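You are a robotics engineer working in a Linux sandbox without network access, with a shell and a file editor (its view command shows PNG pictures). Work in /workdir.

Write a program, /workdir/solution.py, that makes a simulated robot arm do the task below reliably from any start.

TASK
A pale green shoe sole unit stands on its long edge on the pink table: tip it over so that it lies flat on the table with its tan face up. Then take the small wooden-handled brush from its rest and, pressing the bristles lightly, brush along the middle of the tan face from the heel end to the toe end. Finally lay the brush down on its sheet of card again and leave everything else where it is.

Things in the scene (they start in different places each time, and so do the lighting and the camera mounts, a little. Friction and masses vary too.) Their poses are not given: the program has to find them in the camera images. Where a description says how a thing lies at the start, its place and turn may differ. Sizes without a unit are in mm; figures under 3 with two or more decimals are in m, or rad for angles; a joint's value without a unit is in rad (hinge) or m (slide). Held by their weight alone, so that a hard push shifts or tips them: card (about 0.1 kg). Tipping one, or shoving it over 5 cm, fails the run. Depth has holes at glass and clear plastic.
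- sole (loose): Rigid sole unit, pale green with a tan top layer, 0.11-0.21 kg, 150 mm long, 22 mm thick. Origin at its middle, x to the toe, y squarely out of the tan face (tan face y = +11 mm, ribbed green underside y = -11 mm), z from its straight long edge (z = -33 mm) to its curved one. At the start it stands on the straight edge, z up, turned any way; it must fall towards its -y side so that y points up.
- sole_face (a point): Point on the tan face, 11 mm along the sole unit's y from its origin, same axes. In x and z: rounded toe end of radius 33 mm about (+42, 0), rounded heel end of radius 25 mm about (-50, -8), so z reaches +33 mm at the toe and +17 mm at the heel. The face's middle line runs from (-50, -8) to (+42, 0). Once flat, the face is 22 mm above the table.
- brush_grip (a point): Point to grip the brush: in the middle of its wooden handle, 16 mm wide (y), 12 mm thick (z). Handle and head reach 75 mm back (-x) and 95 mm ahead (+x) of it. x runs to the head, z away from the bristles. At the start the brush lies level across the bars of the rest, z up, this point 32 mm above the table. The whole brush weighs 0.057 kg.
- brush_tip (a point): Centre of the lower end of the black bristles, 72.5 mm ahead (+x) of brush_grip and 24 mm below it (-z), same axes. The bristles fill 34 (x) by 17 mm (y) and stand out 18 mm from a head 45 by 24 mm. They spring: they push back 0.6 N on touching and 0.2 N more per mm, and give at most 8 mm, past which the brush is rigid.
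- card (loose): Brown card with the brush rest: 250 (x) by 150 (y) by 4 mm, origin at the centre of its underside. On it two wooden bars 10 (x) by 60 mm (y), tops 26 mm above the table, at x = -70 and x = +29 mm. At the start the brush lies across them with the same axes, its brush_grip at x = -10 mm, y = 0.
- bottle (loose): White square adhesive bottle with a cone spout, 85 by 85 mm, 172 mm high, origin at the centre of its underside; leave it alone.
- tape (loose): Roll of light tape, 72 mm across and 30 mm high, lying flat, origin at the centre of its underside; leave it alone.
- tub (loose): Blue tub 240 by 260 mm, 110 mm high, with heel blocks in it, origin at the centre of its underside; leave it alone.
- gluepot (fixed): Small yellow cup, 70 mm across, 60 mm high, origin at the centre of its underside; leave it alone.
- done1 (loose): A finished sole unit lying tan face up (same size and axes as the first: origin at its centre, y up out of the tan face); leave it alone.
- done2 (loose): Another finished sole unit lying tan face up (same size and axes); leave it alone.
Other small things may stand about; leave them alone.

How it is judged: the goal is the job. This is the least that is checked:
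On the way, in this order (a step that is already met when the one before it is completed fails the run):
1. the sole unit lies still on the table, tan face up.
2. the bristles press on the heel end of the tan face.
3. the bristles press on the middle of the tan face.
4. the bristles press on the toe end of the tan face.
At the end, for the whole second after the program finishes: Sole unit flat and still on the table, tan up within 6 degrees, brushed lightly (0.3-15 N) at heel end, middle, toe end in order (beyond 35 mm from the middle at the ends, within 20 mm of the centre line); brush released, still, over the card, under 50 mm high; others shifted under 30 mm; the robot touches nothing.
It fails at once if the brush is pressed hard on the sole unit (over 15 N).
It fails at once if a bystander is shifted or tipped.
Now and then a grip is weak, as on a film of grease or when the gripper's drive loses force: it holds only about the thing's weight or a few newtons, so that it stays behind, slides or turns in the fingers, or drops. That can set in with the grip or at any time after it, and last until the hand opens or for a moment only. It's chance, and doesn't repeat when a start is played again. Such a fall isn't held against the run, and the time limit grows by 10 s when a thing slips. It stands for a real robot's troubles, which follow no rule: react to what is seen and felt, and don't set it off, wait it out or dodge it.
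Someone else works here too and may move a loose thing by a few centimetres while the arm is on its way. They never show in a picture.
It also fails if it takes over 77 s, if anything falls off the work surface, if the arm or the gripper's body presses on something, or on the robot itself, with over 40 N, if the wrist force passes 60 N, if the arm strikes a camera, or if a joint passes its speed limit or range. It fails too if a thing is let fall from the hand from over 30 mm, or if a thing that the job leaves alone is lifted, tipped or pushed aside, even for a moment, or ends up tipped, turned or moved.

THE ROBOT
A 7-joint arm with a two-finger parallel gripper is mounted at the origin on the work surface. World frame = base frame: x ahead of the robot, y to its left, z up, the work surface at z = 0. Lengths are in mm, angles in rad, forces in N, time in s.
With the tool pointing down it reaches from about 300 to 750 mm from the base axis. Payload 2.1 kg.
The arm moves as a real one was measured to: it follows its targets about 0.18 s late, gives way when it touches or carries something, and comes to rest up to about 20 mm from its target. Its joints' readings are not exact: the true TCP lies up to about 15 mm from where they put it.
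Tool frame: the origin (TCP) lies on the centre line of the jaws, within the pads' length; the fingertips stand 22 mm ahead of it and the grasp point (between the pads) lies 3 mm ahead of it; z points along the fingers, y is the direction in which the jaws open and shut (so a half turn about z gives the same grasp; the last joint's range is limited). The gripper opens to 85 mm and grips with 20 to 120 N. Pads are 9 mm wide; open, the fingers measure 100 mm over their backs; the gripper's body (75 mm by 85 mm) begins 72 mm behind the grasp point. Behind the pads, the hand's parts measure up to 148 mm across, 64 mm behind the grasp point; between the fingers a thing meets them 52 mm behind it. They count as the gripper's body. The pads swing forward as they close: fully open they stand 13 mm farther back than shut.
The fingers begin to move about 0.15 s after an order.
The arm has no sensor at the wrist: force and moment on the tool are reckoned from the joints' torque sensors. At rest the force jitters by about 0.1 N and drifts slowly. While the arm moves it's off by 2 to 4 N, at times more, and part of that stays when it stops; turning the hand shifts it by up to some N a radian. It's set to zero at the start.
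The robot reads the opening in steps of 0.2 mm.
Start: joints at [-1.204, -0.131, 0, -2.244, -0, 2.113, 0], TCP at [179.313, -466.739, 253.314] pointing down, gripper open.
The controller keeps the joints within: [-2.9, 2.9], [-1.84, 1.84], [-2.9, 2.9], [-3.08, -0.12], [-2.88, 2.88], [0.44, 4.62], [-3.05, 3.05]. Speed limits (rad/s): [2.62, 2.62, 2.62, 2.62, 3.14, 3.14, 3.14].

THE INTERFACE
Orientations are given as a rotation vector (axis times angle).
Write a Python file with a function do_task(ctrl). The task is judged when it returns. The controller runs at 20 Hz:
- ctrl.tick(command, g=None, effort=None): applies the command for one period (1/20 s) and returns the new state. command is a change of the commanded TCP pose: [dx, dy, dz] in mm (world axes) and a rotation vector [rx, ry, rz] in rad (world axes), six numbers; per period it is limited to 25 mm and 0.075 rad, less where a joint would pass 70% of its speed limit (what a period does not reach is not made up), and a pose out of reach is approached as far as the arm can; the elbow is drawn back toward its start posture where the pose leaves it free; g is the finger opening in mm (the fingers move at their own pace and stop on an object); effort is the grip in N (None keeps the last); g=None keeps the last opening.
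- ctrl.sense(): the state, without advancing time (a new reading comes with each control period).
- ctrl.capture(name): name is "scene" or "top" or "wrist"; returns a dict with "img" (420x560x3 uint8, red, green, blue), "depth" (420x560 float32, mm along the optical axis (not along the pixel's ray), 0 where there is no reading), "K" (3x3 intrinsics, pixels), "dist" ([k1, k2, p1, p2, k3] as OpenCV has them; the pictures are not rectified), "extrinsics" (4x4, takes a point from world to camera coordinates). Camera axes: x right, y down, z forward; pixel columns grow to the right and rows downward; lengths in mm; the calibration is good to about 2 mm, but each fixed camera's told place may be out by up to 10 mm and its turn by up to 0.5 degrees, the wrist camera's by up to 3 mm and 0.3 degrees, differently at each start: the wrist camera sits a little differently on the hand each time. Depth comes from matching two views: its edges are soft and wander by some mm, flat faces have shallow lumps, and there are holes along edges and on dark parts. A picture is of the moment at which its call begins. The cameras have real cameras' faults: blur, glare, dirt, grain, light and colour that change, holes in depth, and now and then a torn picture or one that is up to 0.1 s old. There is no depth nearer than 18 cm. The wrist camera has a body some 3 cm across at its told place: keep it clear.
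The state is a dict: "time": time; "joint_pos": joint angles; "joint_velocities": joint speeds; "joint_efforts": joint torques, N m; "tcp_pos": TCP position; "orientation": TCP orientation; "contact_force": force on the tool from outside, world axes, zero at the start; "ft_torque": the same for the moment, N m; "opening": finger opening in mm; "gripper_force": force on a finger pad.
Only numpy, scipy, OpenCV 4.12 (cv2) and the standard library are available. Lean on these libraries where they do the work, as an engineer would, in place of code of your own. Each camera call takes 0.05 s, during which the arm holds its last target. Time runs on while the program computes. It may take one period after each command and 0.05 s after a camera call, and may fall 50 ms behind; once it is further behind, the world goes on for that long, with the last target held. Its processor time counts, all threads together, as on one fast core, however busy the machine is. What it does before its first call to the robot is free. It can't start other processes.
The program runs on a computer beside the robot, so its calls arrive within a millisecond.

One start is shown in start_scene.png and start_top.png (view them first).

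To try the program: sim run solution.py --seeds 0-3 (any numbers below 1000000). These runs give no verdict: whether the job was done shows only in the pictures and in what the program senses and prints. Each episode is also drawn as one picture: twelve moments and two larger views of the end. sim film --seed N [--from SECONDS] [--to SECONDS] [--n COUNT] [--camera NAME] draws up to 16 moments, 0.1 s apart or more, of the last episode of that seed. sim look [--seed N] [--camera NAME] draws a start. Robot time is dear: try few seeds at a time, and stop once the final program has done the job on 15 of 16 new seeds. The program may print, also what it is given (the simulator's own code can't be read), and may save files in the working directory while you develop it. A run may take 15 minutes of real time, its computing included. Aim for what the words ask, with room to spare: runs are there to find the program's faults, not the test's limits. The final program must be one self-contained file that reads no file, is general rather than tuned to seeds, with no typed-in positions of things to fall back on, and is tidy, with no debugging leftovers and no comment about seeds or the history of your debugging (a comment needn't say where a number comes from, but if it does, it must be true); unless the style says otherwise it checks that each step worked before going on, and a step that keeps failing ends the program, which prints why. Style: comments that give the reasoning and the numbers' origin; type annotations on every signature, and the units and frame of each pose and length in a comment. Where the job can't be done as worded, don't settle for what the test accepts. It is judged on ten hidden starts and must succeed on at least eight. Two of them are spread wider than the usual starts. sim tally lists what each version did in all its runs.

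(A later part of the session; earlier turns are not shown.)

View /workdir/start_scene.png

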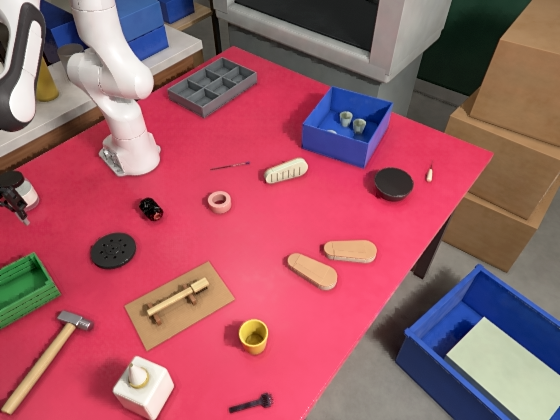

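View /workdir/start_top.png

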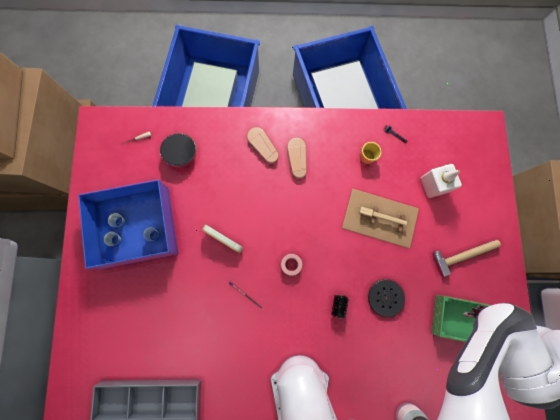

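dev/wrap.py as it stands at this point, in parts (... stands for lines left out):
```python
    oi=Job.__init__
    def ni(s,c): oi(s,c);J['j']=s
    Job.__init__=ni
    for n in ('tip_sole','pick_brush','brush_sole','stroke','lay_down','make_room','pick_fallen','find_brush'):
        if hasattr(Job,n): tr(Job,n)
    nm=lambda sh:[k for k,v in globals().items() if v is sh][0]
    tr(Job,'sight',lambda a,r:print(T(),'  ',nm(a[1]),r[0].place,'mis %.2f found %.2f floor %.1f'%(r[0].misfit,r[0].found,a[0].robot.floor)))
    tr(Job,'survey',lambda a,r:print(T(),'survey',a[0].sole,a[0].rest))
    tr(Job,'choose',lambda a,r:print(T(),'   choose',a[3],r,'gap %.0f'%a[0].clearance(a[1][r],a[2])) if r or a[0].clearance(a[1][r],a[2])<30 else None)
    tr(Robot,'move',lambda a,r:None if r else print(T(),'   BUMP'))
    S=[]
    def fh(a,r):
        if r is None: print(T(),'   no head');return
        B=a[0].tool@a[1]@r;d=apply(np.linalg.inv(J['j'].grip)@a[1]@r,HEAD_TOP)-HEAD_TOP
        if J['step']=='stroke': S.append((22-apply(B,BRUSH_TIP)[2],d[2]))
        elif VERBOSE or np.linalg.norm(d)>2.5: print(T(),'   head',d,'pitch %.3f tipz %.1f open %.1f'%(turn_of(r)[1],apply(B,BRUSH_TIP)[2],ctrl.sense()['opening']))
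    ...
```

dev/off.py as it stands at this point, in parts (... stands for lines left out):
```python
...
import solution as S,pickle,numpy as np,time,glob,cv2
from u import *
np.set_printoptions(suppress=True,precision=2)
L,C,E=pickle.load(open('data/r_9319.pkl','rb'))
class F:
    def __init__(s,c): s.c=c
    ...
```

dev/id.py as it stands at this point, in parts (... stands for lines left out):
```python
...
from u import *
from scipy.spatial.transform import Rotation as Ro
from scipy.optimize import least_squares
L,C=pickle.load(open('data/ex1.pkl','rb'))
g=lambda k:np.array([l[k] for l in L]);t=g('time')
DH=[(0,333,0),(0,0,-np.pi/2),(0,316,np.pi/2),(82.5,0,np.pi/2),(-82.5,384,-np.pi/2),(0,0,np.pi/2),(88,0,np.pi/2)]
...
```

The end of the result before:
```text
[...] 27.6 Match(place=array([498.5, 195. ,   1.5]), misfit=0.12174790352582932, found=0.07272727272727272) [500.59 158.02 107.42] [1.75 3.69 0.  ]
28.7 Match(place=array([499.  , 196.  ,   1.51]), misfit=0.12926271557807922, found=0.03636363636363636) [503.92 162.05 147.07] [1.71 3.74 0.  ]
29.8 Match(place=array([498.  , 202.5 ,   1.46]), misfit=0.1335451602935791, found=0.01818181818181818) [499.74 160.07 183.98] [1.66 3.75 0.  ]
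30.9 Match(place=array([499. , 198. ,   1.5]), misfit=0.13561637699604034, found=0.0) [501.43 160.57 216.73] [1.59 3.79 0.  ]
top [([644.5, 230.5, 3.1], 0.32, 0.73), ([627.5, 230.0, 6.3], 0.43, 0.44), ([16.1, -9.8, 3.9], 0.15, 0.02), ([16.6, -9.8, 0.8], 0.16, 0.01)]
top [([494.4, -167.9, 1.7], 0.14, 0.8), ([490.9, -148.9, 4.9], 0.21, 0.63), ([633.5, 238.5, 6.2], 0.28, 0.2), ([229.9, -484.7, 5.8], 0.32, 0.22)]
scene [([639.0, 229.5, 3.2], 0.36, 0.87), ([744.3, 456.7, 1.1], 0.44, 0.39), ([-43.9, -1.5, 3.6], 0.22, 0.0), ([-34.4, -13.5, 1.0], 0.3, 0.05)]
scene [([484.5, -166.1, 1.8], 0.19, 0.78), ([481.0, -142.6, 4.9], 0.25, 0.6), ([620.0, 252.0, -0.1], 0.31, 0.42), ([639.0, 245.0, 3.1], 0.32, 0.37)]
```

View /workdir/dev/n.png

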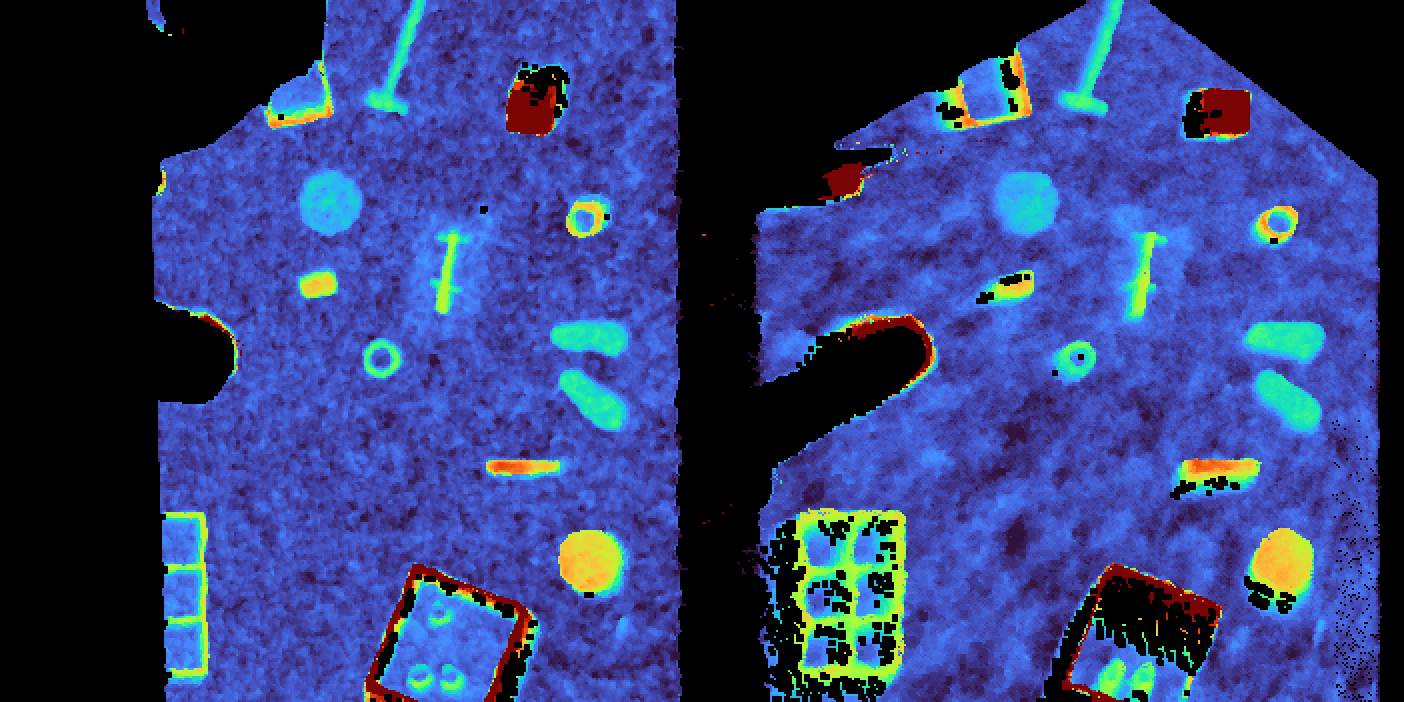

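```bash
cd /workdir; python3 - <<'E'
s=open('solution.py').read()
a=s.index('class HeightMap:'); b=s.index('def fit_plane(')
s=s[:a]+'''@dataclass
class HeightMap:
    """The highest point over each square cell of the table."""
    grid: Array       # mm, rows along y and columns along x; NaN where nothing was seen
    corner: Array     # (x, y) of the first cell; mm, table frame
    cell: float       # mm
    tolerance: float  # mm of height error at which a cell counts as wholly wrong

    def cells(self, mask: Array) -> Array:
        """(x, y, height) of the cells in a mask; mm, table frame."""
        rows, columns = np.nonzero(mask)
        return np.c_[np.c_[columns, rows] * self.cell + self.corner, self.grid[rows, columns]]

    def under(self, places: Array, offsets: Array) -> Array:
        """Heights (places x offsets, mm) at offsets (x, y; mm) in each place's own frame."""
        c, s = np.cos(places[:, 2:]), np.sin(places[:, 2:])
        x = places[:, :1] - self.corner[0] + c * offsets[:, 0] - s * offsets[:, 1]
        y = places[:, 1:2] - self.corner[1] + s * offsets[:, 0] + c * offsets[:, 1]
        return cv2.remap(self.grid, (x / self.cell).astype(np.float32),
                         (y / self.cell).astype(np.float32), cv2.INTER_LINEAR,
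                         borderMode=cv2.BORDER_CONSTANT, borderValue=np.nan)

    def blobs(self) -> Iterator[Array]:
        """A place for each raised patch of about a sole's or brush's length, both ways round."""
        count, labels = cv2.connectedComponents((self.grid > 16).astype(np.uint8))
        for label in range(1, count):
            cells = self.cells(labels == label)
            (x, y), (a, b), degrees = cv2.minAreaRect(cells[:, :2].astype(np.float32))
            if 100 < max(a, b) < 260 and 250 < np.hypot(x, y) < 850:
                heading = np.radians(degrees) + (np.pi / 2 if b > a else 0)
                yield from (np.array([x, y, heading]), np.array([x, y, heading + np.pi]))


def height_map(points: Array, centre: Sequence[float], reach: float = 260.0, cell: float = 2.0,
               tolerance: float = 4.0) -> HeightMap:
    """Map of points over centre +- reach (mm, table frame); the defaults suit the wrist camera."""
    corner, size = np.array(centre[:2], float) - reach, int(2 * reach / cell) + 1
    index = np.rint((points[:, :2] - corner) / cell).astype(int)
    inside = ((index >= 0) & (index < size)).all(axis=1)
    unseen = -99.0
    grid = np.full((size, size), unseen, np.float32)
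    np.maximum.at(grid.ravel(), index[inside, 1] * size + index[inside, 0],
                  points[inside, 2].astype(np.float32))
    # Closing fills the single cells that fall between the rays, and leaves edges in place.
    grid = np.where(grid > unseen, grid, cv2.morphologyEx(grid, cv2.MORPH_CLOSE, np.ones((3, 3))))
    return HeightMap(np.where(grid > unseen, grid, np.nan), corner, cell, tolerance)


def lattice(half_x: float, half_y: float, count: int) -> Array:
    """`count` points (mm) spread evenly over a rectangle about the origin.

    It is the R2 sequence: unlike a grid, its rows never cross a straight edge all at once,
    and its first few hundred points are an even spread too.
    """
    unit = (0.5 + np.arange(count)[:, None] * np.array([0.7548776662, 0.5698402910])) % 1
    return (2 * unit - 1) * (half_x, half_y)


def within(points: Array, x_from: float, x_to: float, half_y: float) -> Array:
    """Mask of the points (mm) over a rectangle that is centred on their frame's x axis."""
    return (points[:, 0] >= x_from) & (points[:, 0] <= x_to) & (np.abs(points[:, 1]) <= half_y)


def standing_sole_shape() -> Array:
    """Samples (x, y, height; mm) of a standing sole and its surround, in the sole's x and y."""
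    p = lattice(90, 22, 1200)
    x, z, radius = np.linspace(HEEL, TOE, 24).T   # circles whose union is the outline
    rise = radius ** 2 - (p[:, :1] - x) ** 2
    top = np.where(rise > 0, SOLE_EDGE + z + np.sqrt(np.abs(rise)), 0).max(axis=1)
    return np.c_[p, top * (np.abs(p[:, 1]) <= SOLE_THICKNESS / 2)]


def flat_sole_shape() -> Array:
    """The same for a sole lying tan face up; the samples' y is then the sole's -z."""
    p = lattice(88, 45, 1600)
    x, z, radius = np.linspace(HEEL, TOE, 24).T
    return np.c_[p, SOLE_THICKNESS * (np.hypot(p[:, :1] - x, p[:, 1:] + z) < radius).any(axis=1)]


def rest_shape(with_brush: bool) -> Array:
    """Samples (x, y, height; mm) of the card and bars, about the resting brush's grip point."""
    p = np.empty((2000, 2))
    p[0::2] = lattice(137, 87, 1000) + (10, 0)
    p[1::2] = lattice(97, 38, 1000) + (10, 0)     # denser where the detail is
    height = 4.0 * within(p, -115, 135, 75)
    height[within(p, -65, -55, 30) | within(p, 34, 44, 30)] = BAR_TOP
    if with_brush:
        height[within(p, -75, 50, 8) | within(p, 50, 95, 12)] = REST_HEIGHT + 6
    return np.c_[p, height]


def brush_shape(quarters: int) -> Array:
    """Samples (x, y, height; mm) of a brush rolled by quarter turns, about its grip point.

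    Heights are counted from RELIEF under the top of the handle, whatever that lies on.
    """
    p = lattice(97, 30, 1500) + (10, 0)
    height = np.zeros(len(p))
    if quarters % 2:                      # on its side: 12 wide, the head 4 higher than the handle
        height[within(p - (0, 15 * quarters), 55.5, 89.5, 9)] = RELIEF
        height[within(p, -75, 50, 6)] = RELIEF
        height[within(p, 50, 95, 6)] = RELIEF + 4
    else:                                 # bristles down, or standing up 18 mm
        height[within(p, -75, 50, 8) | within(p, 50, 95, 12)] = RELIEF
        height[within(p, 55.5, 89.5, 8.5)] += 18 * (quarters == 2)
    return np.c_[p, height]


def stick_shape() -> Array:
    """Samples (x, y, height; mm) of any ridge as long as the brush, about its middle."""
    p = lattice(100, 24, 800)
    return np.c_[p, RELIEF * within(p, -85, 85, 8)]


STANDING_SOLE, FLAT_SOLE = standing_sole_shape(), flat_sole_shape()
FULL_REST, EMPTY_REST = rest_shape(True), rest_shape(False)
STICK, ROLLED_BRUSH = stick_shape(), {quarters: brush_shape(quarters) for quarters in (0, 1, -1, 2)}


@dataclass
class Match:
    """How a shape fits a height map."""
    place: Array      # (x, y, heading); mm, rad, table frame
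    misfit: float     # 0 is perfect, 1 is wrong everywhere
    found: float      # share of the shape's raised part that is seen at its right height


def around(place: Array, reach: float, step: float, swing: float, turn: float) -> Array:
    """Grid of places within `reach` mm and `swing` rad of one, `step` mm and `turn` rad apart."""
    shifts = np.arange(-round(reach / step), round(reach / step) + 1) * step
    turns = np.arange(-round(swing / turn), round(swing / turn) + 1) * turn
    return place + np.stack(np.meshgrid(shifts, shifts, turns), -1).reshape(-1, 3)


def match(heights: HeightMap, shape: Array, starts: Array) -> Match:
    """Best place for a shape: the best of some starting places (table frame), then refined."""

    def best(places: Array, samples: Array, unseen: float) -> tuple[Array, float]:
        """The cheapest of the places and its cost; a sample that is not seen costs `unseen`."""
        error = (heights.under(places, samples) - samples[:, 2].astype(np.float32))
        cost = np.nan_to_num(np.minimum((error / heights.tolerance) ** 2, 1), nan=unseen).mean(1)
        return places[cost.argmin()], float(cost.min())

    # At first unseen cells are dear, so that the shape does not hide in a shadow. After that
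    # they cost what a well-matched cell does, so that a shadow does not push it aside.
    place, _ = best(starts, shape[:400], 0.3)
    place, _ = best(around(place, 12, 3, 0.12, 0.06), shape[:800], 0.05)
    place, _ = best(around(place, 2, 1, 0.045, 0.015), shape, 0.05)
    place, misfit = best(around(place, 0.5, 0.5, 0.01, 0.005), shape, 0.05)
    raised = shape[shape[:, 2] >= RELIEF]
    error = np.abs(heights.under(place[None], raised) - raised[:, 2])
    return Match(place, misfit, float(np.mean(error < 2 + heights.tolerance / 3)))


def best_of(matches: Sequence[Match]) -> int:
    """Index of the match with the most seen right and the least seen wrong."""
    return int(np.argmax([m.found - 3 * m.misfit for m in matches]))


@dataclass
class LyingBrush:
    """The brush where it lies, on its rest or wherever it fell."""
    axis: Array       # pose at brush_grip, x along the handle and y level; mm, table frame
    quarters: int     # quarter turns about x from `axis` to the brush frame: 0, 1, -1 or 2
    heights: HeightMap


def find_lying_brush(view: View, near: Array, bystanders: Array) -> Optional[LyingBrush]:
    """Look for the brush round a point, not on the bystanders' cells; mm, table frame."""
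    heights = height_map(view.points, near)
    # Opening the map with a 42 mm disc removes the brush but keeps the card and the soles
    # (50 mm wide or more): what it removes is narrow, whatever it lies on.
    disc = cv2.getStructuringElement(cv2.MORPH_ELLIPSE, (21, 21))
    ground = cv2.dilate(cv2.erode(np.nan_to_num(heights.grid, nan=999), disc)
                        * ~np.isnan(heights.grid), disc)
    narrow = (heights.grid - ground > 7) & (heights.grid < 75)
    ridges = replace(heights, grid=(heights.grid * 0 + RELIEF * narrow).astype(np.float32))
    middles = heights.cells(narrow)[:, :2]
    middles = middles[cKDTree(bystanders[:, :2]).query(middles)[0] > 12]
    if len(middles) < 100:
        return None
    middles = middles[::max(1, len(middles) // 150)]
    starts = np.array([(x, y, a) for x, y in middles for a in np.arange(0, np.pi, 0.1)])
    stick = match(ridges, STICK, starts).place

    # The middle 76 mm is handle whichever end the head is at; its top gives height and slope.
    along = np.arange(-38.0, 39.0, 2.0)
    tops = heights.under(stick[None], np.c_[along, 0 * along])[0]
    seen = np.isfinite(tops)
    if seen.sum() < 15:
        return None
    slope, top = theilslopes(tops[seen], along[seen], method="joint")[:2]
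    points = view.points.copy()
    points[:, 2] -= top + slope * apply(np.linalg.inv(on_table(stick)), points)[:, 0]
    points[:, 2] = np.maximum(points[:, 2] + RELIEF, 0)
    relief = height_map(points, stick, 130, tolerance=6.0)

    # The head's outline and the bristles tell the ends apart, and which side is up.
    cases = [(end, quarters) for end in (0.0, np.pi) for quarters in ROLLED_BRUSH]
    matches = [match(relief, ROLLED_BRUSH[quarters], moved(stick + (0, 0, end), -10, 0)[None])
               for end, quarters in cases]
    index = best_of(matches)
    (end, quarters), place = cases[index], matches[index].place
    if matches[index].found < 0.5 or matches[index].misfit > 0.15:
        return None
    slope *= np.cos(end)
    height = top - 10 * slope - (8 if quarters % 2 else 6)
    return LyingBrush(on_table(place, height) @ pose(turn=(0, -np.arctan(slope), 0)), quarters,
                      heights)


'''+s[b:]
s=s.replace("from dataclasses import dataclass","from dataclasses import dataclass, replace")
s=s.replace("from scipy.spatial.transform import Rotation","from scipy.spatial import cKDTree\nfrom scipy.spatial.transform import Rotation\nfrom scipy.stats import theilslopes")
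s=s.replace("REST_HEIGHT = 32.0 ","BAR_TOP = 26.0                            # the rest's bars, above the table\nREST_HEIGHT = 32.0 ")
s=s.replace("TRIES = 4\n","RELIEF = 9.0              # mm under the handle's top from which on all is ground (it is 12 thick)\nROLL = 0.9                # rad the hand can lean sideways on the rest with its knuckles clear\nTRIES = 4\n")
s=s.replace('''class Slipped(Exception):
    """The brush has moved in the fingers or left them."""
''','''class Slipped(Exception):
    """The brush has moved in the fingers."""


class Dropped(Exception):
    """The brush has left the fingers."""
''')
s=s.replace('''def wrap(angle''','''def moved(place: Array, ahead: float, left: float, turn: float = 0.0) -> Array:
    """A place shifted along its own axes (mm) and then turned (rad)."""
    return np.r_[apply(on_table(place), np.array([ahead, left, 0]))[:2], place[2] + turn]


def place_of(frame: Array) -> Array:
    """The place under a table-frame pose: x, y (mm) and the heading of its x axis (rad)."""
    return np.r_[frame[:2, 3], np.arctan2(frame[1, 0], frame[0, 0])]


def wrap(angle''')
a=s.index('def upright(');b=s.index('def to_coordinates')
s=s[:a]+'''def upright(place: Array, height: float, heading: float) -> Array:
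    """Tool pose (table frame) pointing down, `height` mm over a place, its x at `heading`."""
    return pose((place[0], place[1], height), (0, 0, heading)) @ DOWN


def stand_off(tool: Array, rise: float, back: float, side: float = 0.0) -> Array:
    """A table-frame tool pose moved (mm) up, away from the camera's side and sideways.

    `back` brings what was under the hand out of the fingers' shadow in the depth picture;
    `side` brings it out from under a held brush, whose depth shadow falls the other way.
    """
    return pose((*moved(place_of(tool), back, -side)[:2] - tool[:2, 3], rise)) @ tool


def by_least_turn(heading: float) -> list[float]:
    """Headings (rad) all round, 15 degrees apart, those nearest to `heading` first."""
    return [heading + turn for turn in sorted(np.arange(-11, 13) * np.pi / 12, key=abs)]


def brush_in_tool(lean: float, along: float, tips_below: float) -> Array:
    """Brush pose in the tool frame: head on the camera's side, hand leaning to the tail.

    The pads are `along` mm ahead of brush_grip, and the lower corner of their 9 mm wide
    ends is `tips_below` mm under the handle's axis.
    """
    ahead = FINGERTIP - (tips_below - 4.5 * np.sin(lean)) / np.cos(lean)
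    return pose((0, 0, ahead), (0, np.pi + lean, 0)) @ pose((-along, 0, 0))


'''+s[b:]
s=s.replace('''        error = np.r_[(tool[:3, 3] - now[:3, 3]) / 1000, turn_of(tool @ now.T.copy()) * 0]
        error[3:] = turn_of(tool[:3, :3] @ now[:3, :3].T)
''','''        error = np.r_[(tool[:3, 3] - now[:3, 3]) / 1000, turn_of(tool[:3, :3] @ now[:3, :3].T)]
''')
s=s.replace("GRIP_AHEAD = 10.0         # handle's axis ahead of the TCP: on the pads, tips 11 above bristle ends","TIPS_BELOW = 12.5         # fingertips under the handle's axis: all of it is on the pads, and\n                          # they stay 7 mm above the sole's face when the bristles are squeezed")
s=s.replace("return HeightMap(points[points[:, 2] < 190], (300, 0), 700, 4.0)","return height_map(points[points[:, 2] < 190], (300, 0), 700, 4.0, 16.0)")
s=s.replace('''    def error(self, wanted''','''    def aim(self) -> Array:
        """Target tool pose, table frame."""
        return self.to_table(self.target)

    def error(self, wanted''')
s=s.replace('''    def tool(self) -> Array:
        """Measured tool pose, table frame."""
        return self.to_table(self.reading())

''','')
s=s.replace("here = self.to_table(self.target)","here = self.aim()")
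a=s.index('class Job:')
s=s[:a]+'''class Job:
    """The task's steps and what is known about the table."""

    def __init__(self, ctrl: Any) -> None:
        self.robot = Robot(ctrl)
        self.sole = np.zeros(3)           # place of the sole's origin, heading to the toe
        self.rest = np.zeros(3)           # place of brush_grip when the brush is on its rest
        self.bystanders = np.zeros((0, 3))    # their cells (x, y, height); mm, table frame
        self.held: Optional[Array] = None     # brush pose in the tool frame; None if not held
        self.taken = np.eye(4)            # `held` as it was when the fingers had shut
        self.quarters = 0                 # how the held brush was rolled where it lay

    def run(self) -> None:
        """Do the whole job. A brush that slips is put back and gripped afresh."""
        self.survey()
        self.tip_sole()
        brush = self.find_brush(self.rest)
        self.rest = place_of(brush.axis)
        brushed = False
        for _ in range(2 * TRIES):
            near = place_of(brush.axis)
            try:
                if self.grasp(brush):
                    if not brushed and self.can_brush():
                        brushed = self.brush_sole()
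                    near = self.lay_down(brushed)
            except Dropped:
                print("the brush has left the fingers: looking for it")
                near = place_of(self.robot.to_table(self.robot.reading()) @ self.held)
                self.held = None
            brush = self.find_brush(near)
            if brushed and self.on_card(brush):
                return
        raise Failure("the brush does not stay in the fingers or on its rest")

    # ---- finding things and ways ----

    def survey(self) -> None:
        """Find the standing sole, the brush on its rest and the bystanders."""
        for _ in range(TRIES):
            maps = [self.robot.overview(camera) for camera in ("top", "scene")]
            self.bystanders, places = np.zeros((0, 3)), []
            for heights in maps:
                cells = heights.cells(heights.grid > 12)
                cells = cells[np.hypot(cells[:, 0], cells[:, 1]) > 170]   # not the robot's base
                found = []
                for shape, size in ((STANDING_SOLE, (-90, 90, 35)), (FULL_REST, (-100, 115, 45))):
                    matches = [match(heights, shape, blob[None]) for blob in heights.blobs()]
                    matches = [m for m in matches if m.found > 0.45]
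                    if matches:
                        found.append(matches[best_of(matches)].place)
                        cells = cells[~within(apply(np.linalg.inv(on_table(found[-1])), cells), *size)]
                if len(found) == 2:
                    places.append(found)
                    self.bystanders = np.vstack([self.bystanders, cells])
            if places:
                self.sole, self.rest = places[0]
                return
        raise Failure("the fixed cameras do not show a standing sole and a brush on its rest")

    def clearance(self, tools: Sequence[Array], held: Optional[Array] = None) -> float:
        """Least gap (mm) to the bystanders over tool poses (table frame), brush at `held`."""
        spheres = HAND
        if held is not None:
            spheres = np.vstack([HAND, np.c_[apply(held, BRUSH[:, :3]), BRUSH[:, 3]]])
        gap = 100.0
        for tool in tools:
            near = self.bystanders[np.abs(self.bystanders[:, :2] - tool[:2, 3]).max(axis=1) < 280]
            offset = apply(tool, spheres[:, :3])[:, None] - near
            offset[..., 2] = np.maximum(offset[..., 2], 0)    # a bystander is solid below its top
            gap = (np.linalg.norm(offset, axis=2) - spheres[:, 3:]).min(initial=gap)
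        return float(gap)

    def choose(self, options: Sequence[Sequence[Array]], held: Optional[Array] = None) -> Optional[int]:
        """Index of the first option (tool poses, table frame) in reach with room to spare.

        30 mm covers the fixed cameras' error; failing that, the roomiest one in reach will do.
        """
        gaps = []
        for index, tools in enumerate(options):
            gaps.append(self.clearance(tools, held))
            if gaps[-1] > 30 and all(reachable(tool, self.robot.posture) for tool in tools):
                return index
        for index in np.argsort(gaps)[::-1]:
            if 0 < gaps[index] <= 30 and all(reachable(tool, self.robot.posture)
                                             for tool in options[index]):
                return int(index)
        return None

    def pick_heading(self, wanted: float, tools: Callable[[float], Sequence[Array]],
                     what: str) -> float:
        """The heading (rad) nearest to `wanted` at which tools(heading) have room and reach."""
        headings = by_least_turn(wanted)
        index = self.choose([tools(heading) for heading in headings], self.held)
        if index is None:
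            raise Failure(f"no room or no reach to {what}")
        return headings[index]

    def travel(self, goal: Array) -> None:
        """Go to a tool pose (table frame), over the bystanders but no higher than needed."""
        start = self.robot.aim()
        ends = np.array([to_coordinates(start), to_coordinates(goal)])
        enough = min(35, self.clearance([start, goal], self.held) - 1)
        for height in np.arange(min(ends[:, 2].max(), 300), 320, 20):
            ends[:, 2] = np.maximum(ends[:, 2], height if height > ends[:, 2].max() else 0)
            way = [from_coordinates(c) for c in np.linspace(ends[0], ends[1], 14)]
            if self.clearance(way[1:-1], self.held) > enough:
                break
        self.robot.move([way[0], way[-1], goal], watch=self.feel_grip)
        self.robot.settle(4.0, 0.6)

    def sight(self, shape: Array, guess: Array, either_way: bool = False) -> tuple[Match, View]:
        """Match a shape in a wrist picture near a place (table frame).

        The 66 mm searched cover the fixed cameras' error and a thing's having been moved.
        """
        view = self.robot.look()
        points = view.points
        if self.held is not None:         # the brush in the hand is not part of the scene
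            local = apply(np.linalg.inv(view.tool @ self.held), points)
            points = points[~(within(local, -90, 115, 26) & (points[:, 2] > BAR_TOP + 6))]
        heights = height_map(points, guess)
        matches = [match(heights, shape, around(guess + (0, 0, end), 66, 6, 0.48, 0.12))
                   for end in ((0, np.pi) if either_way else (0,))]
        return matches[best_of(matches)], view

    def locate(self, shape: Array, guess: Array, hover: Callable[[Array], Array], enough: float,
               what: str, either_way: bool = False) -> tuple[Array, View]:
        """Go to the tool pose hover(place) and find a shape, at least the share `enough` of it.

        It looks again from the new place if the thing was not about where it was expected.
        """
        rise = 0.0
        for _ in range(TRIES):
            self.travel(lifted(hover(guess), rise))
            seen, view = self.sight(shape, guess, either_way)
            shift = np.linalg.norm(seen.place[:2] - guess[:2])
            if seen.found > enough and seen.misfit < 0.2 and shift < 35:
                return seen.place, view
            if seen.found > enough / 2:
                guess = seen.place
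            else:
                rise += 40
        raise Failure(f"the wrist camera cannot find {what}")

    # ---- tipping the sole ----

    def tip_sole(self) -> None:
        """Push the sole over onto its green side and check that it lies tan face up."""
        robot = self.robot
        for attempt in range(TRIES):
            robot.step(jaws=0)

            def hover(place: Array, heading: float) -> Array:
                """Tool pose (table frame) that shows a sole and the table on both its sides."""
                return stand_off(upright(place, 160, heading), 0, 50)

            # Shut fingers push as well at any heading; the brush's saves turning afterwards.
            heading = self.pick_heading(self.rest[2] + np.pi, lambda h: [hover(self.sole, h)],
                                        "look at the sole")
            self.sole, view = self.locate(STANDING_SOLE, self.sole, lambda p: hover(p, heading),
                                          0.5, "the standing sole", either_way=True)
            if self.make_room(view):
                continue

            def push(heading: float) -> list[Array]:
                """Tool poses (table frame) at the start and the end of the push.

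                The fingertips meet the tan face by the centre of mass, 12 mm under the top
                (61 mm high there), and rise with the face as it turns about the far edge.
                It topples by itself after 0.35 rad, or 18 mm of push; they go on for 30 mm.
                """
                height = FINGERTIP + 47 + attempt
                return [upright(moved(self.sole, 12, 34), height, heading),
                        upright(moved(self.sole, 12, -14), height + 7, heading)]

            heading = self.pick_heading(heading, push, "push the sole")
            start, end = push(heading)
            robot.move([lifted(start, 40)])
            robot.settle(3.0, 0.5)
            # A last look, in case it was moved meanwhile: the fingers must not land on it.
            seen, _ = self.sight(STANDING_SOLE, self.sole)
            if seen.found > 0.25 and np.linalg.norm(seen.place[:2] - self.sole[:2]) > 10:
                self.sole = seen.place
                continue
            if robot.move([start], 100, guarded=True):
                robot.settle(2.5, 0.5)
                robot.move([end], 60, guarded=True)
                robot.wait(0.25)
            fallen = moved(self.sole, 0, -SOLE_THICKNESS / 2 - SOLE_EDGE)
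            robot.move([lifted(robot.aim(), 35), hover(fallen, heading)])
            robot.settle(4.0, 0.6)
            for _ in range(2):            # one picture may be faulty, or the sole still rocking
                seen, view = self.sight(FLAT_SOLE, fallen)
                if seen.found > 0.6:
                    self.sole = seen.place
                    self.check_tan(view)
                    return
                robot.wait(0.2)
        raise Failure("the sole does not fall over")

    def make_room(self, view: View) -> bool:
        """Move the standing sole if it would fall on something; True if it had to."""
        robot = self.robot
        heights = height_map(view.points, self.sole)
        # The median drops specks of noise; 2.8 mm is under the card's thickness.
        things = heights.cells(cv2.medianBlur(np.nan_to_num(heights.grid), 5) > 2.8)
        things = things[~within(apply(np.linalg.inv(on_table(self.sole)), things), -84, 84, 20)]

        def free(place: Array, left: float, half_width: float) -> bool:
            """Whether a strip `left` mm beside a place and a sole's length long is empty."""
            local = apply(np.linalg.inv(on_table(moved(place, 0, left))), things)
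            return bool(within(local, -80, 80, half_width).sum() < 5)

        if free(self.sole, -48, 37):      # it lands between 11 and 77 mm to that side
            return False
        print("the sole would fall on something: moving it first")
        steps = sorted(product(range(-60, 61, 15), range(0, 91, 15)), key=lambda s: np.hypot(*s))
        for ahead, left in steps:
            way = np.linspace(self.sole, moved(self.sole, ahead, left), 6)
            if not (free(way[-1], -25, 70) and all(free(place, 0, 16) for place in way)):
                continue
            # The jaws take the toe half, 25 mm down from the top and above the centre of mass.
            options = [[upright(moved(place, 10, 0), 36 + FINGERTIP, self.sole[2] + end)
                        for place in way[[0, -1]]] for end in (0, np.pi)]
            index = self.choose(options)
            if index is None:
                continue
            take, put = options[index]
            robot.step(jaws=JAWS_OPEN)
            self.travel(lifted(take, 55))
            if robot.move([take], 80, guarded=True):
                robot.settle()
                robot.set_jaws(0)
                # It is only just lifted, so a weak grip leaves it standing.
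                robot.move([lifted(take, 5), lifted(put, 5), put], 70, guarded=True)
                robot.settle(2.0, 0.5)
                robot.set_jaws(JAWS_OPEN)
                self.sole = way[-1]
            robot.rise(120)
            return True
        raise Failure("there is no room for the sole to fall")

    def check_tan(self, view: View) -> None:
        """Fail if the flat sole shows its green side: tan has more red than green."""
        local = apply(np.linalg.inv(on_table(self.sole)), view.points)
        red, green, _ = view.colours[within(local, -50, 50, 15)].mean(axis=0)
        if green > 1.03 * red:
            raise Failure("the sole lies green side up")

    # ---- taking and holding the brush ----

    def find_brush(self, near: Array) -> LyingBrush:
        """Find the brush near a place (table frame) from above, going higher to see more."""
        robot = self.robot
        robot.step(jaws=85)               # open fingers hide least
        robot.rise(100)
        height = 150.0
        for _ in range(TRIES + 1):

            def hover(heading: float) -> Array:
                """Tool pose (table frame) that has the place clear of the fingers' shadow."""
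                return stand_off(upright(near, height, heading), 0, 55)

            self.travel(hover(self.pick_heading(near[2] + np.pi, lambda h: [hover(h)],
                                                "look for the brush")))
            brush = find_lying_brush(robot.look(), near, self.bystanders)
            if brush is None:
                height = min(height + 80, 330)
                continue
            shift = np.linalg.norm(brush.axis[:2, 3] - near[:2])
            if shift < 50 and height < 240:
                return brush
            near, height = place_of(brush.axis), 150.0
        raise Failure("the wrist camera cannot find the brush")

    def on_card(self, brush: LyingBrush) -> bool:
        """Whether the brush lies low, with both ends over the 250 by 150 mm card."""
        ends = apply(np.linalg.inv(on_table(self.rest)) @ brush.axis,
                     np.array([[-70.0, 0, 0], [85, 0, 0]]))
        return bool(within(ends, -115, 135, 75).all() and ends[:, 2].max() < REST_HEIGHT + 8)

    def grasp(self, brush: LyingBrush) -> bool:
        """Grip the handle and lift the brush clear; False if it has to be looked for again.

        A brush with its bristles down gets the leaning grip that brushing needs. Any other
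        is taken from straight above, only to be set right on the rest.
        """
        robot, place = self.robot, place_of(brush.axis)

        def room_below(along: float) -> float:
            """How far (mm) the fingertips may go under the axis, `along` mm from brush_grip."""
            swept = lattice(12, JAWS_OPEN / 2 + 9, 200)
            ground = brush.heights.under(place[None], swept[np.abs(swept[:, 1]) > 14] + (along, 0))
            axis = apply(brush.axis, np.array([along, 0, 0]))[2]
            return min(TIPS_BELOW, axis - np.percentile(np.nan_to_num(ground), 95) - 2.5)

        along = max((0.0, 15.0, -15.0, -30.0), key=lambda a: room_below(a) - abs(a) / 10)
        below = max(room_below(along), 3.0)
        leaning = [brush_in_tool(lean, along, below) for lean in LEANS if brush.quarters == 0]
        straight = [pose(turn=(0, 0, end)) @ brush_in_tool(0, along, below) for end in (0, np.pi)]
        for grips in (leaning, straight):
            index = self.choose([[brush.axis @ np.linalg.inv(grip)] for grip in grips])
            if index is not None:
                break
        else:
            raise Failure("no room or no reach to grip the brush")
        axis, grip = brush.axis, grips[index]

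        robot.step(jaws=JAWS_OPEN)
        robot.move([lifted(axis @ np.linalg.inv(grip), 35)])
        robot.settle(2.5, 0.6)
        view = robot.look()
        if grips is leaning:
            # The readings' error changes as the hand leans, and the brush may have been moved.
            seen = find_head(view, np.linalg.inv(view.tool) @ axis, 8)
            if seen is None or np.linalg.norm(apply(seen, HEAD_TOP) - HEAD_TOP) > 10:
                return False
            axis = axis @ pose(apply(seen, HEAD_TOP) - HEAD_TOP)
        if not robot.move([axis @ np.linalg.inv(grip)], 60, guarded=True):
            return False
        robot.settle(1.5, 0.7)
        robot.set_jaws(0)
        if not EMPTY_JAWS < robot.opening < 20:
            robot.set_jaws(JAWS_OPEN)
            return False
        self.quarters = brush.quarters
        self.held = grip @ pose(turn=(brush.quarters * np.pi / 2, 0, 0))
        if grips is leaning:
            self.see_grip(robot.look())
        self.taken = self.held
        # A short lift first: a grip that is weak from the start shows before the brush is high.
        robot.move([lifted(robot.aim(), 22)], watch=self.feel_grip)
        robot.wait(0.25)
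        return True

    def can_brush(self) -> bool:
        """Whether the brush is held in the leaning grip, bristles down."""
        return self.quarters == 0 and self.held[2, 0] > 0.3

    def tool_for(self, brush: Array) -> Array:
        """Tool pose that puts the held brush at a pose; both in the table frame."""
        return brush @ np.linalg.inv(self.held)

    def feel_grip(self) -> None:
        """Raise Dropped if the fingers should hold the brush but have shut past its handle."""
        if self.held is not None and self.robot.opening < EMPTY_JAWS:
            raise Dropped

    def see_grip(self, view: View, trust: float = 1.0) -> bool:
        """Shift `held` by the share `trust` towards where the head is seen; False if it isn't."""
        self.feel_grip()
        seen = find_head(view, self.held, 10)
        if seen is not None:
            self.held = self.held @ pose(trust * (apply(seen, HEAD_TOP) - HEAD_TOP))
        return seen is not None

    def check_grip(self, view: View, trust: float = 1.0) -> None:
        """Raise Slipped unless the head is seen where it was when the brush was taken."""
        before = self.held
        for _ in range(2):                # one picture may be faulty
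            if self.see_grip(view, trust) and np.linalg.norm((self.held - self.taken)[:3, 3]) < SLIP:
                return
            self.held = before
            self.robot.step()
            view = self.robot.look(trust)
        raise Slipped

    # ---- brushing ----

    def over_sole(self, place: Array, x: float, gap: float, heading: float) -> Array:
        """Tool pose (table frame) with brush_tip `gap` mm over the middle line at the sole's x."""
        tip = moved(place, x, -middle_line(x))
        return self.tool_for(pose((*tip[:2], SOLE_THICKNESS + gap), (0, 0, heading))
                             @ pose(-BRUSH_TIP))

    def brush_sole(self) -> bool:
        """Brush until one stroke has borne from heel to toe; False if the brush slips first."""
        robot = self.robot
        robot.work_point = apply(self.held, BRUSH_TIP)
        try:
            self.check_grip(robot.look())
            for _ in range(TRIES):
                if self.try_stroke():
                    return True
                print("the sole moved or the stroke was uneven: brushing again")
            raise Failure("no stroke pressed on heel, middle and toe")
        except Slipped:
            print("the brush has moved in the fingers: putting it back for a new grip")
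            return False
        finally:
            robot.work_point = np.zeros(3)

    def try_stroke(self) -> bool:
        """Find the sole, make a stroke and check that the sole stayed under it."""
        robot = self.robot

        def hover(place: Array, heading: float) -> Array:
            """Tool pose (table frame) from which both ends of the sole show round the brush."""
            return stand_off(self.over_sole(place, 0, 50, heading), 0, 15, 15)

        # The fingers clear the face at any heading, so the one needing the least turn is taken.
        heading = self.pick_heading(
            place_of(robot.aim() @ self.held)[2],
            lambda h: [self.over_sole(self.sole, x, 0, h) for x in STROKE_X] + [hover(self.sole, h)],
            "brush the sole")
        robot.rise(hover(self.sole, heading)[2, 3])
        self.sole, view = self.locate(FLAT_SOLE, self.sole, lambda p: hover(p, heading), 0.35,
                                      "the flat sole")
        self.check_grip(view)
        robot.move([self.over_sole(self.sole, STROKE_X[0], 14, heading)], 120, watch=self.feel_grip)
        robot.settle(2.0, 0.7)
        if not self.sole_in_place():
            return False
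        pressed = self.stroke(heading)
        robot.move([lifted(robot.aim(), 25), hover(self.sole, heading)], watch=self.feel_grip)
        robot.settle(4.0, 0.4)
        return self.sole_in_place(check_grip=False) and pressed

    def sole_in_place(self, check_grip: bool = True) -> bool:
        """Whether the flat sole is seen within 10 mm of where it is thought to be."""
        seen, view = self.sight(FLAT_SOLE, self.sole)
        if check_grip:
            self.check_grip(view)
        return bool(seen.found > 0.25 and np.linalg.norm(seen.place[:2] - self.sole[:2]) < 10)

    def stroke(self, heading: float) -> bool:
        """Press at the heel and brush to the toe; True if the bristles bore all the way."""
        robot = self.robot
        press, dwell = 1.6, 0.4           # s to come down and steady, and to stay at the toe
        sweep = (STROKE_X[1] - STROKE_X[0]) / STROKE_SPEED
        begin, force = robot.time, robot.state["contact_force"][2]
        tips = []                         # brush_tip as seen; mm, in the frame of the sole's place
        while (clock := robot.time - begin) < press + sweep + dwell:
            x = np.interp(clock, (press, press + sweep), STROKE_X)
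            gap = np.interp(clock, (0, 0.5, 1.0), (14, 0, -SQUEEZE))
            robot.step(robot.to_world(self.over_sole(self.sole, x, gap, heading)))
            if robot.state["contact_force"][2] - force > 0.8 * BUMP:
                return False
            if len(tips) < clock / 0.25:  # a picture pauses the arm, so only four a second
                view = robot.look(0.4)
                self.check_grip(view, 0.6)
                tips.append(apply(np.linalg.inv(on_table(self.sole)) @ view.tool @ self.held,
                                  BRUSH_TIP))
        x, y, z = np.array(tips).T
        bearing = (SOLE_THICKNESS - z > 1.5) & (np.abs(y + middle_line(x)) < 8)
        return bool(bearing[x < -45].any() and bearing[np.abs(x) <= 45].all()
                    and bearing[x > 45].any())

    # ---- putting the brush back ----

    def lay_down(self, finished: bool) -> Array:
        """Set the brush on the bars of its rest and let go; returns its place (table frame).

        A brush that lay on its side or back is let go rolled by ROLL towards bristles down.
        Its flat handle then tips on by a quarter turn in all, under its own weight.
        """
        robot = self.robot
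        robot.rise(REST_HEIGHT + 75)
        droop = self.measure_slip() if self.can_brush() else 0.0
        lying = self.quarters * np.pi / 2
        rolls = {0: [0.0], 2: [np.pi - ROLL, ROLL - np.pi]}.get(
            self.quarters, [lying - self.quarters * ROLL])

        def spot(rest: Array, end: float) -> Array:
            """The brush's place on the bars, as it was or (`end` = pi) the other way round."""
            return moved(rest, -21, 0, end) if end else rest  # the bars' middle is at x = -10.5

        def release(rest: Array, end: float, roll: float) -> Array:
            """Tool pose (table frame) with the handle's lowest edge, or the bristles, down."""
            height = (BAR_TOP + 8 * abs(np.sin(roll)) + 6 * abs(np.cos(roll))
                      + max(0.0, 90 * np.sin(droop) - 4))
            return self.tool_for(on_table(spot(rest, end), height) @ pose(turn=(0, droop, 0))
                                 @ pose(turn=(roll, 0, 0)))

        def hover(rest: Array, end: float) -> Array:
            """Tool pose (table frame) from which the bars are seen beside the held brush."""
            return stand_off(release(rest, end, lying), 70, 50, 55)

        def regrip(end: float) -> list[Array]:
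            """The leaning grip (table frame) that has to be possible next, if any."""
            grip = np.linalg.inv(brush_in_tool(LEANS[-1], 0, TIPS_BELOW))
            return [] if finished else [on_table(spot(self.rest, end), REST_HEIGHT) @ grip]

        ways = list(product((0.0, np.pi), rolls))
        options = [[release(self.rest, end, roll), hover(self.rest, end)] + regrip(end)
                   for end, roll in ways]
        # The brush goes back the way round it came, unless the hand cannot do that.
        index = self.choose(options[:len(rolls)])
        index = self.choose(options) if index is None else index
        if index is None:
            raise Failure("no room or no reach to lay the brush on its rest")
        end, roll = ways[index]

        self.rest, _ = self.locate(EMPTY_REST, self.rest, lambda p: hover(p, end), 0.2, "the rest")
        if self.can_brush():
            droop = self.measure_slip()
        robot.move([lifted(release(self.rest, end, roll), 45), lifted(release(self.rest, end, roll), 14)],
                   200, watch=self.feel_grip)
        robot.settle(2.0, 0.7)
        robot.look()
        robot.move([release(self.rest, end, roll)], 25, guarded=True, watch=self.feel_grip)
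        robot.settle(1.5, 0.3)
        robot.set_jaws(34)                # no wider: when rolled, one finger opens downwards
        self.held = None
        robot.move([robot.aim() @ pose((0, 0, -40))], 150)
        return spot(self.rest, end)

    def measure_slip(self) -> float:
        """Update `held` for a brush that may have swung in the fingers, with the hand raised.

        Returns the droop (rad) that has to be left at the release: the hand can level the
        brush by leaning further, but beyond ROLL it would come down on the rest itself.
        """
        self.feel_grip()
        seen = find_head(self.robot.look(), self.held, 45)
        if seen is not None:
            # A pitch under 0.04 rad is within the measurement's noise.
            swung = abs(turn_of(seen)[1]) > 0.04
            self.held = self.held @ (seen if swung else pose(apply(seen, HEAD_TOP) - HEAD_TOP))
        return max(0.0, np.arcsin(self.held[2, 0]) - ROLL)


def do_task(ctrl: Any) -> None:
    """Entry point: do the job, or print why it was given up."""
    try:
        Job(ctrl).run()
        print("done: sole tipped and brushed, brush back on its card")
    except Failure as failure:
        print(f"stopped: {failure}")
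'''
s=s.replace("from typing import","from itertools import product\nfrom typing import")
s=s.replace("SQUEEZE = 4.0 ","EMPTY_JAWS = 5.0          # the handle, 12 or 16 mm, reads 3 less as the fingers flex (measured)\nSQUEEZE = 4.0 ")
s=s.replace('''def standing_sole_shape''','''def middle_line(x: Any) -> Any:
    """The z of the tan face's middle line at x (a number or an array); mm, sole's frame."""
    return HEEL[1] + (TOE[1] - HEEL[1]) * (x - HEEL[0]) / (TOE[0] - HEEL[0])


def standing_sole_shape''')
open('solution.py','w').write(s)

w=open('dev/wrap.py').read()
w=w.replace("'pick_brush','brush_sole','stroke','lay_down','make_room','pick_fallen','find_brush'","'grasp','brush_sole','stroke','lay_down','find_brush'")
w=w.replace("""print(T(),'   choose',a[3],r,'gap %.0f'%a[0].clearance(a[1][r],a[2])) if r or a[0].clearance(a[1][r],a[2])<30 else None)""","""print(T(),'   choose',r,'of',len(a[1]),r is not None and round(a[0].clearance(a[1][r],*a[2:]))) if r!=0 or a[0].clearance(a[1][r],*a[2:])<30 else None)
    M=[]
    tr(globals(),'match',lambda a,r:M.append(r))
    tr(globals(),'find_lying_brush',lambda a,r:print(T(),'   brush',r and (place_of(r.axis),round(float(r.axis[2,3]),1),round(float(r.axis[2,0]),2),r.quarters),[(round(m.found,2),round(m.misfit,2)) for m in sorted(M[-8:],key=lambda m:3*m.misfit-m.found)[:3]]))
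    tr(Job,'sole_in_place',lambda a,r:J.update(step='after'))""")
w=w.replace("d=apply(np.linalg.inv(J['j'].grip)@a[1]@r,HEAD_TOP)-HEAD_TOP","d=apply((np.linalg.inv(J['j'].taken)@a[1] if J['step']!='grasp' else np.eye(4))@r,HEAD_TOP)-HEAD_TOP")
open('dev/wrap.py','w').write(w)
E
cat > dev/off.py <<'E'
import sys;sys.path[:0]=['.','dev']
import solution as S,pickle,numpy as np,time,glob,cv2
from u import *
np.set_printoptions(suppress=True,precision=2)
L,C,E=pickle.load(open('data/r_9319.pkl','rb'))
L1,C1=pickle.load(open('data/ex1.pkl','rb'))
class F:
    def __init__(s,c): s.c=c
    def sense(s): return s.c.get('s',L[0])
    def capture(s,n): return s.c if n=='wrist' else C1[n=='scene']
j=S.Job(F(C[0]));t=time.time();j.survey();print(j.sole,j.rest,len(j.bystanders),time.time()-t)
for c in C1:
    if c['tag'][0]=='b':
        j.robot.ctrl.c=c;t=time.time();b=S.find_lying_brush(j.robot.look(),j.rest,j.bystanders);print(c['tag'],b and (S.place_of(b.axis),b.axis[2],b.quarters),time.time()-t)
for c in C:
    t=c['s']['time'];j.robot.ctrl.c=c
    if t>14:j.held=S.brush_in_tool(.61,0,12.5)
    if 7<t<8 or 17<t<19.5 or 23.5<t<26: m,v=j.sight(S.FLAT_SOLE,np.array([470,-205,2.77]))
    elif t>27: m,v=j.sight(S.EMPTY_REST,np.array([500,195,1.5]))
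    else: continue
    print(round(t,1),m)
E
python3 dev/off.py
```

```text
[ 451.47 -228.85    2.83] [488.27 217.18   1.5 ] 16722 0.5841498374938965
b230 (array([501.57, 202.18,   1.54]), array([-0.  ,  0.  ,  1.  , 31.97]), 0) 0.14217901229858398
b130 (array([502.02, 201.68,   1.53]), array([ 0.  ,  0.  ,  1.  , 32.07]), 0) 0.09664750099182129
b130 (array([501.97, 203.18,   1.54]), array([ 0.  ,  0.  ,  1.  , 31.88]), 0) 0.09558844566345215
b130r (array([502.72, 200.69,   1.53]), array([-0.  ,  0.  ,  1.  , 32.11]), 0) 0.09941363334655762
b230r (array([501.97, 200.18,   1.53]), array([ 0.  ,  0.  ,  1.  , 31.88]), 0) 0.1069951057434082
7.5 Match(place=array([ 475. , -204. ,    2.8]), misfit=0.033419232815504074, found=0.9300613496932515)
17.7 Match(place=array([ 470.5 , -207.5 ,    2.78]), misfit=0.03872700035572052, found=0.5815950920245399)
19.1 Match(place=array([ 471.  , -210.  ,    2.73]), misfit=0.03688623756170273, found=0.7521472392638037)
19.3 Match(place=array([ 471.  , -210.  ,    2.73]), misfit=0.03571712598204613, found=0.7484662576687117)
19.5 Match(place=array([ 467.  , -207.5 ,    2.73]), misfit=0.03572414070367813, found=0.7374233128834355)
23.7 Match(place=array([ 471.5 , -206.5 ,    2.78]), misfit=0.040029507130384445, found=0.6957055214723926)
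24.0 Match(place=array([ 471.  , -206.  ,    2.76]), misfit=0.03933798149228096, found=0.7092024539877301)
24.2 Match(place=array([ 474.  , -208.  ,    2.75]), misfit=0.04149360954761505, found=0.7423312883435583)
25.3 Match(place=array([ 474.5 , -206.5 ,    2.75]), misfit=0.03977027162909508, found=0.6699386503067485)
27.6 Match(place=array([499.5 , 196.  ,   1.52]), misfit=0.042688339948654175, found=0.07692307692307693)
28.7 Match(place=array([498.5 , 196.5 ,   1.52]), misfit=0.044394638389348984, found=0.038461538461538464)
29.8 Match(place=array([509.5 , 195.5 ,   1.64]), misfit=0.05915508046746254, found=0.019230769230769232)
30.9 Match(place=array([503.5 , 198.5 ,   1.58]), misfit=0.05131877213716507, found=0.0)
```

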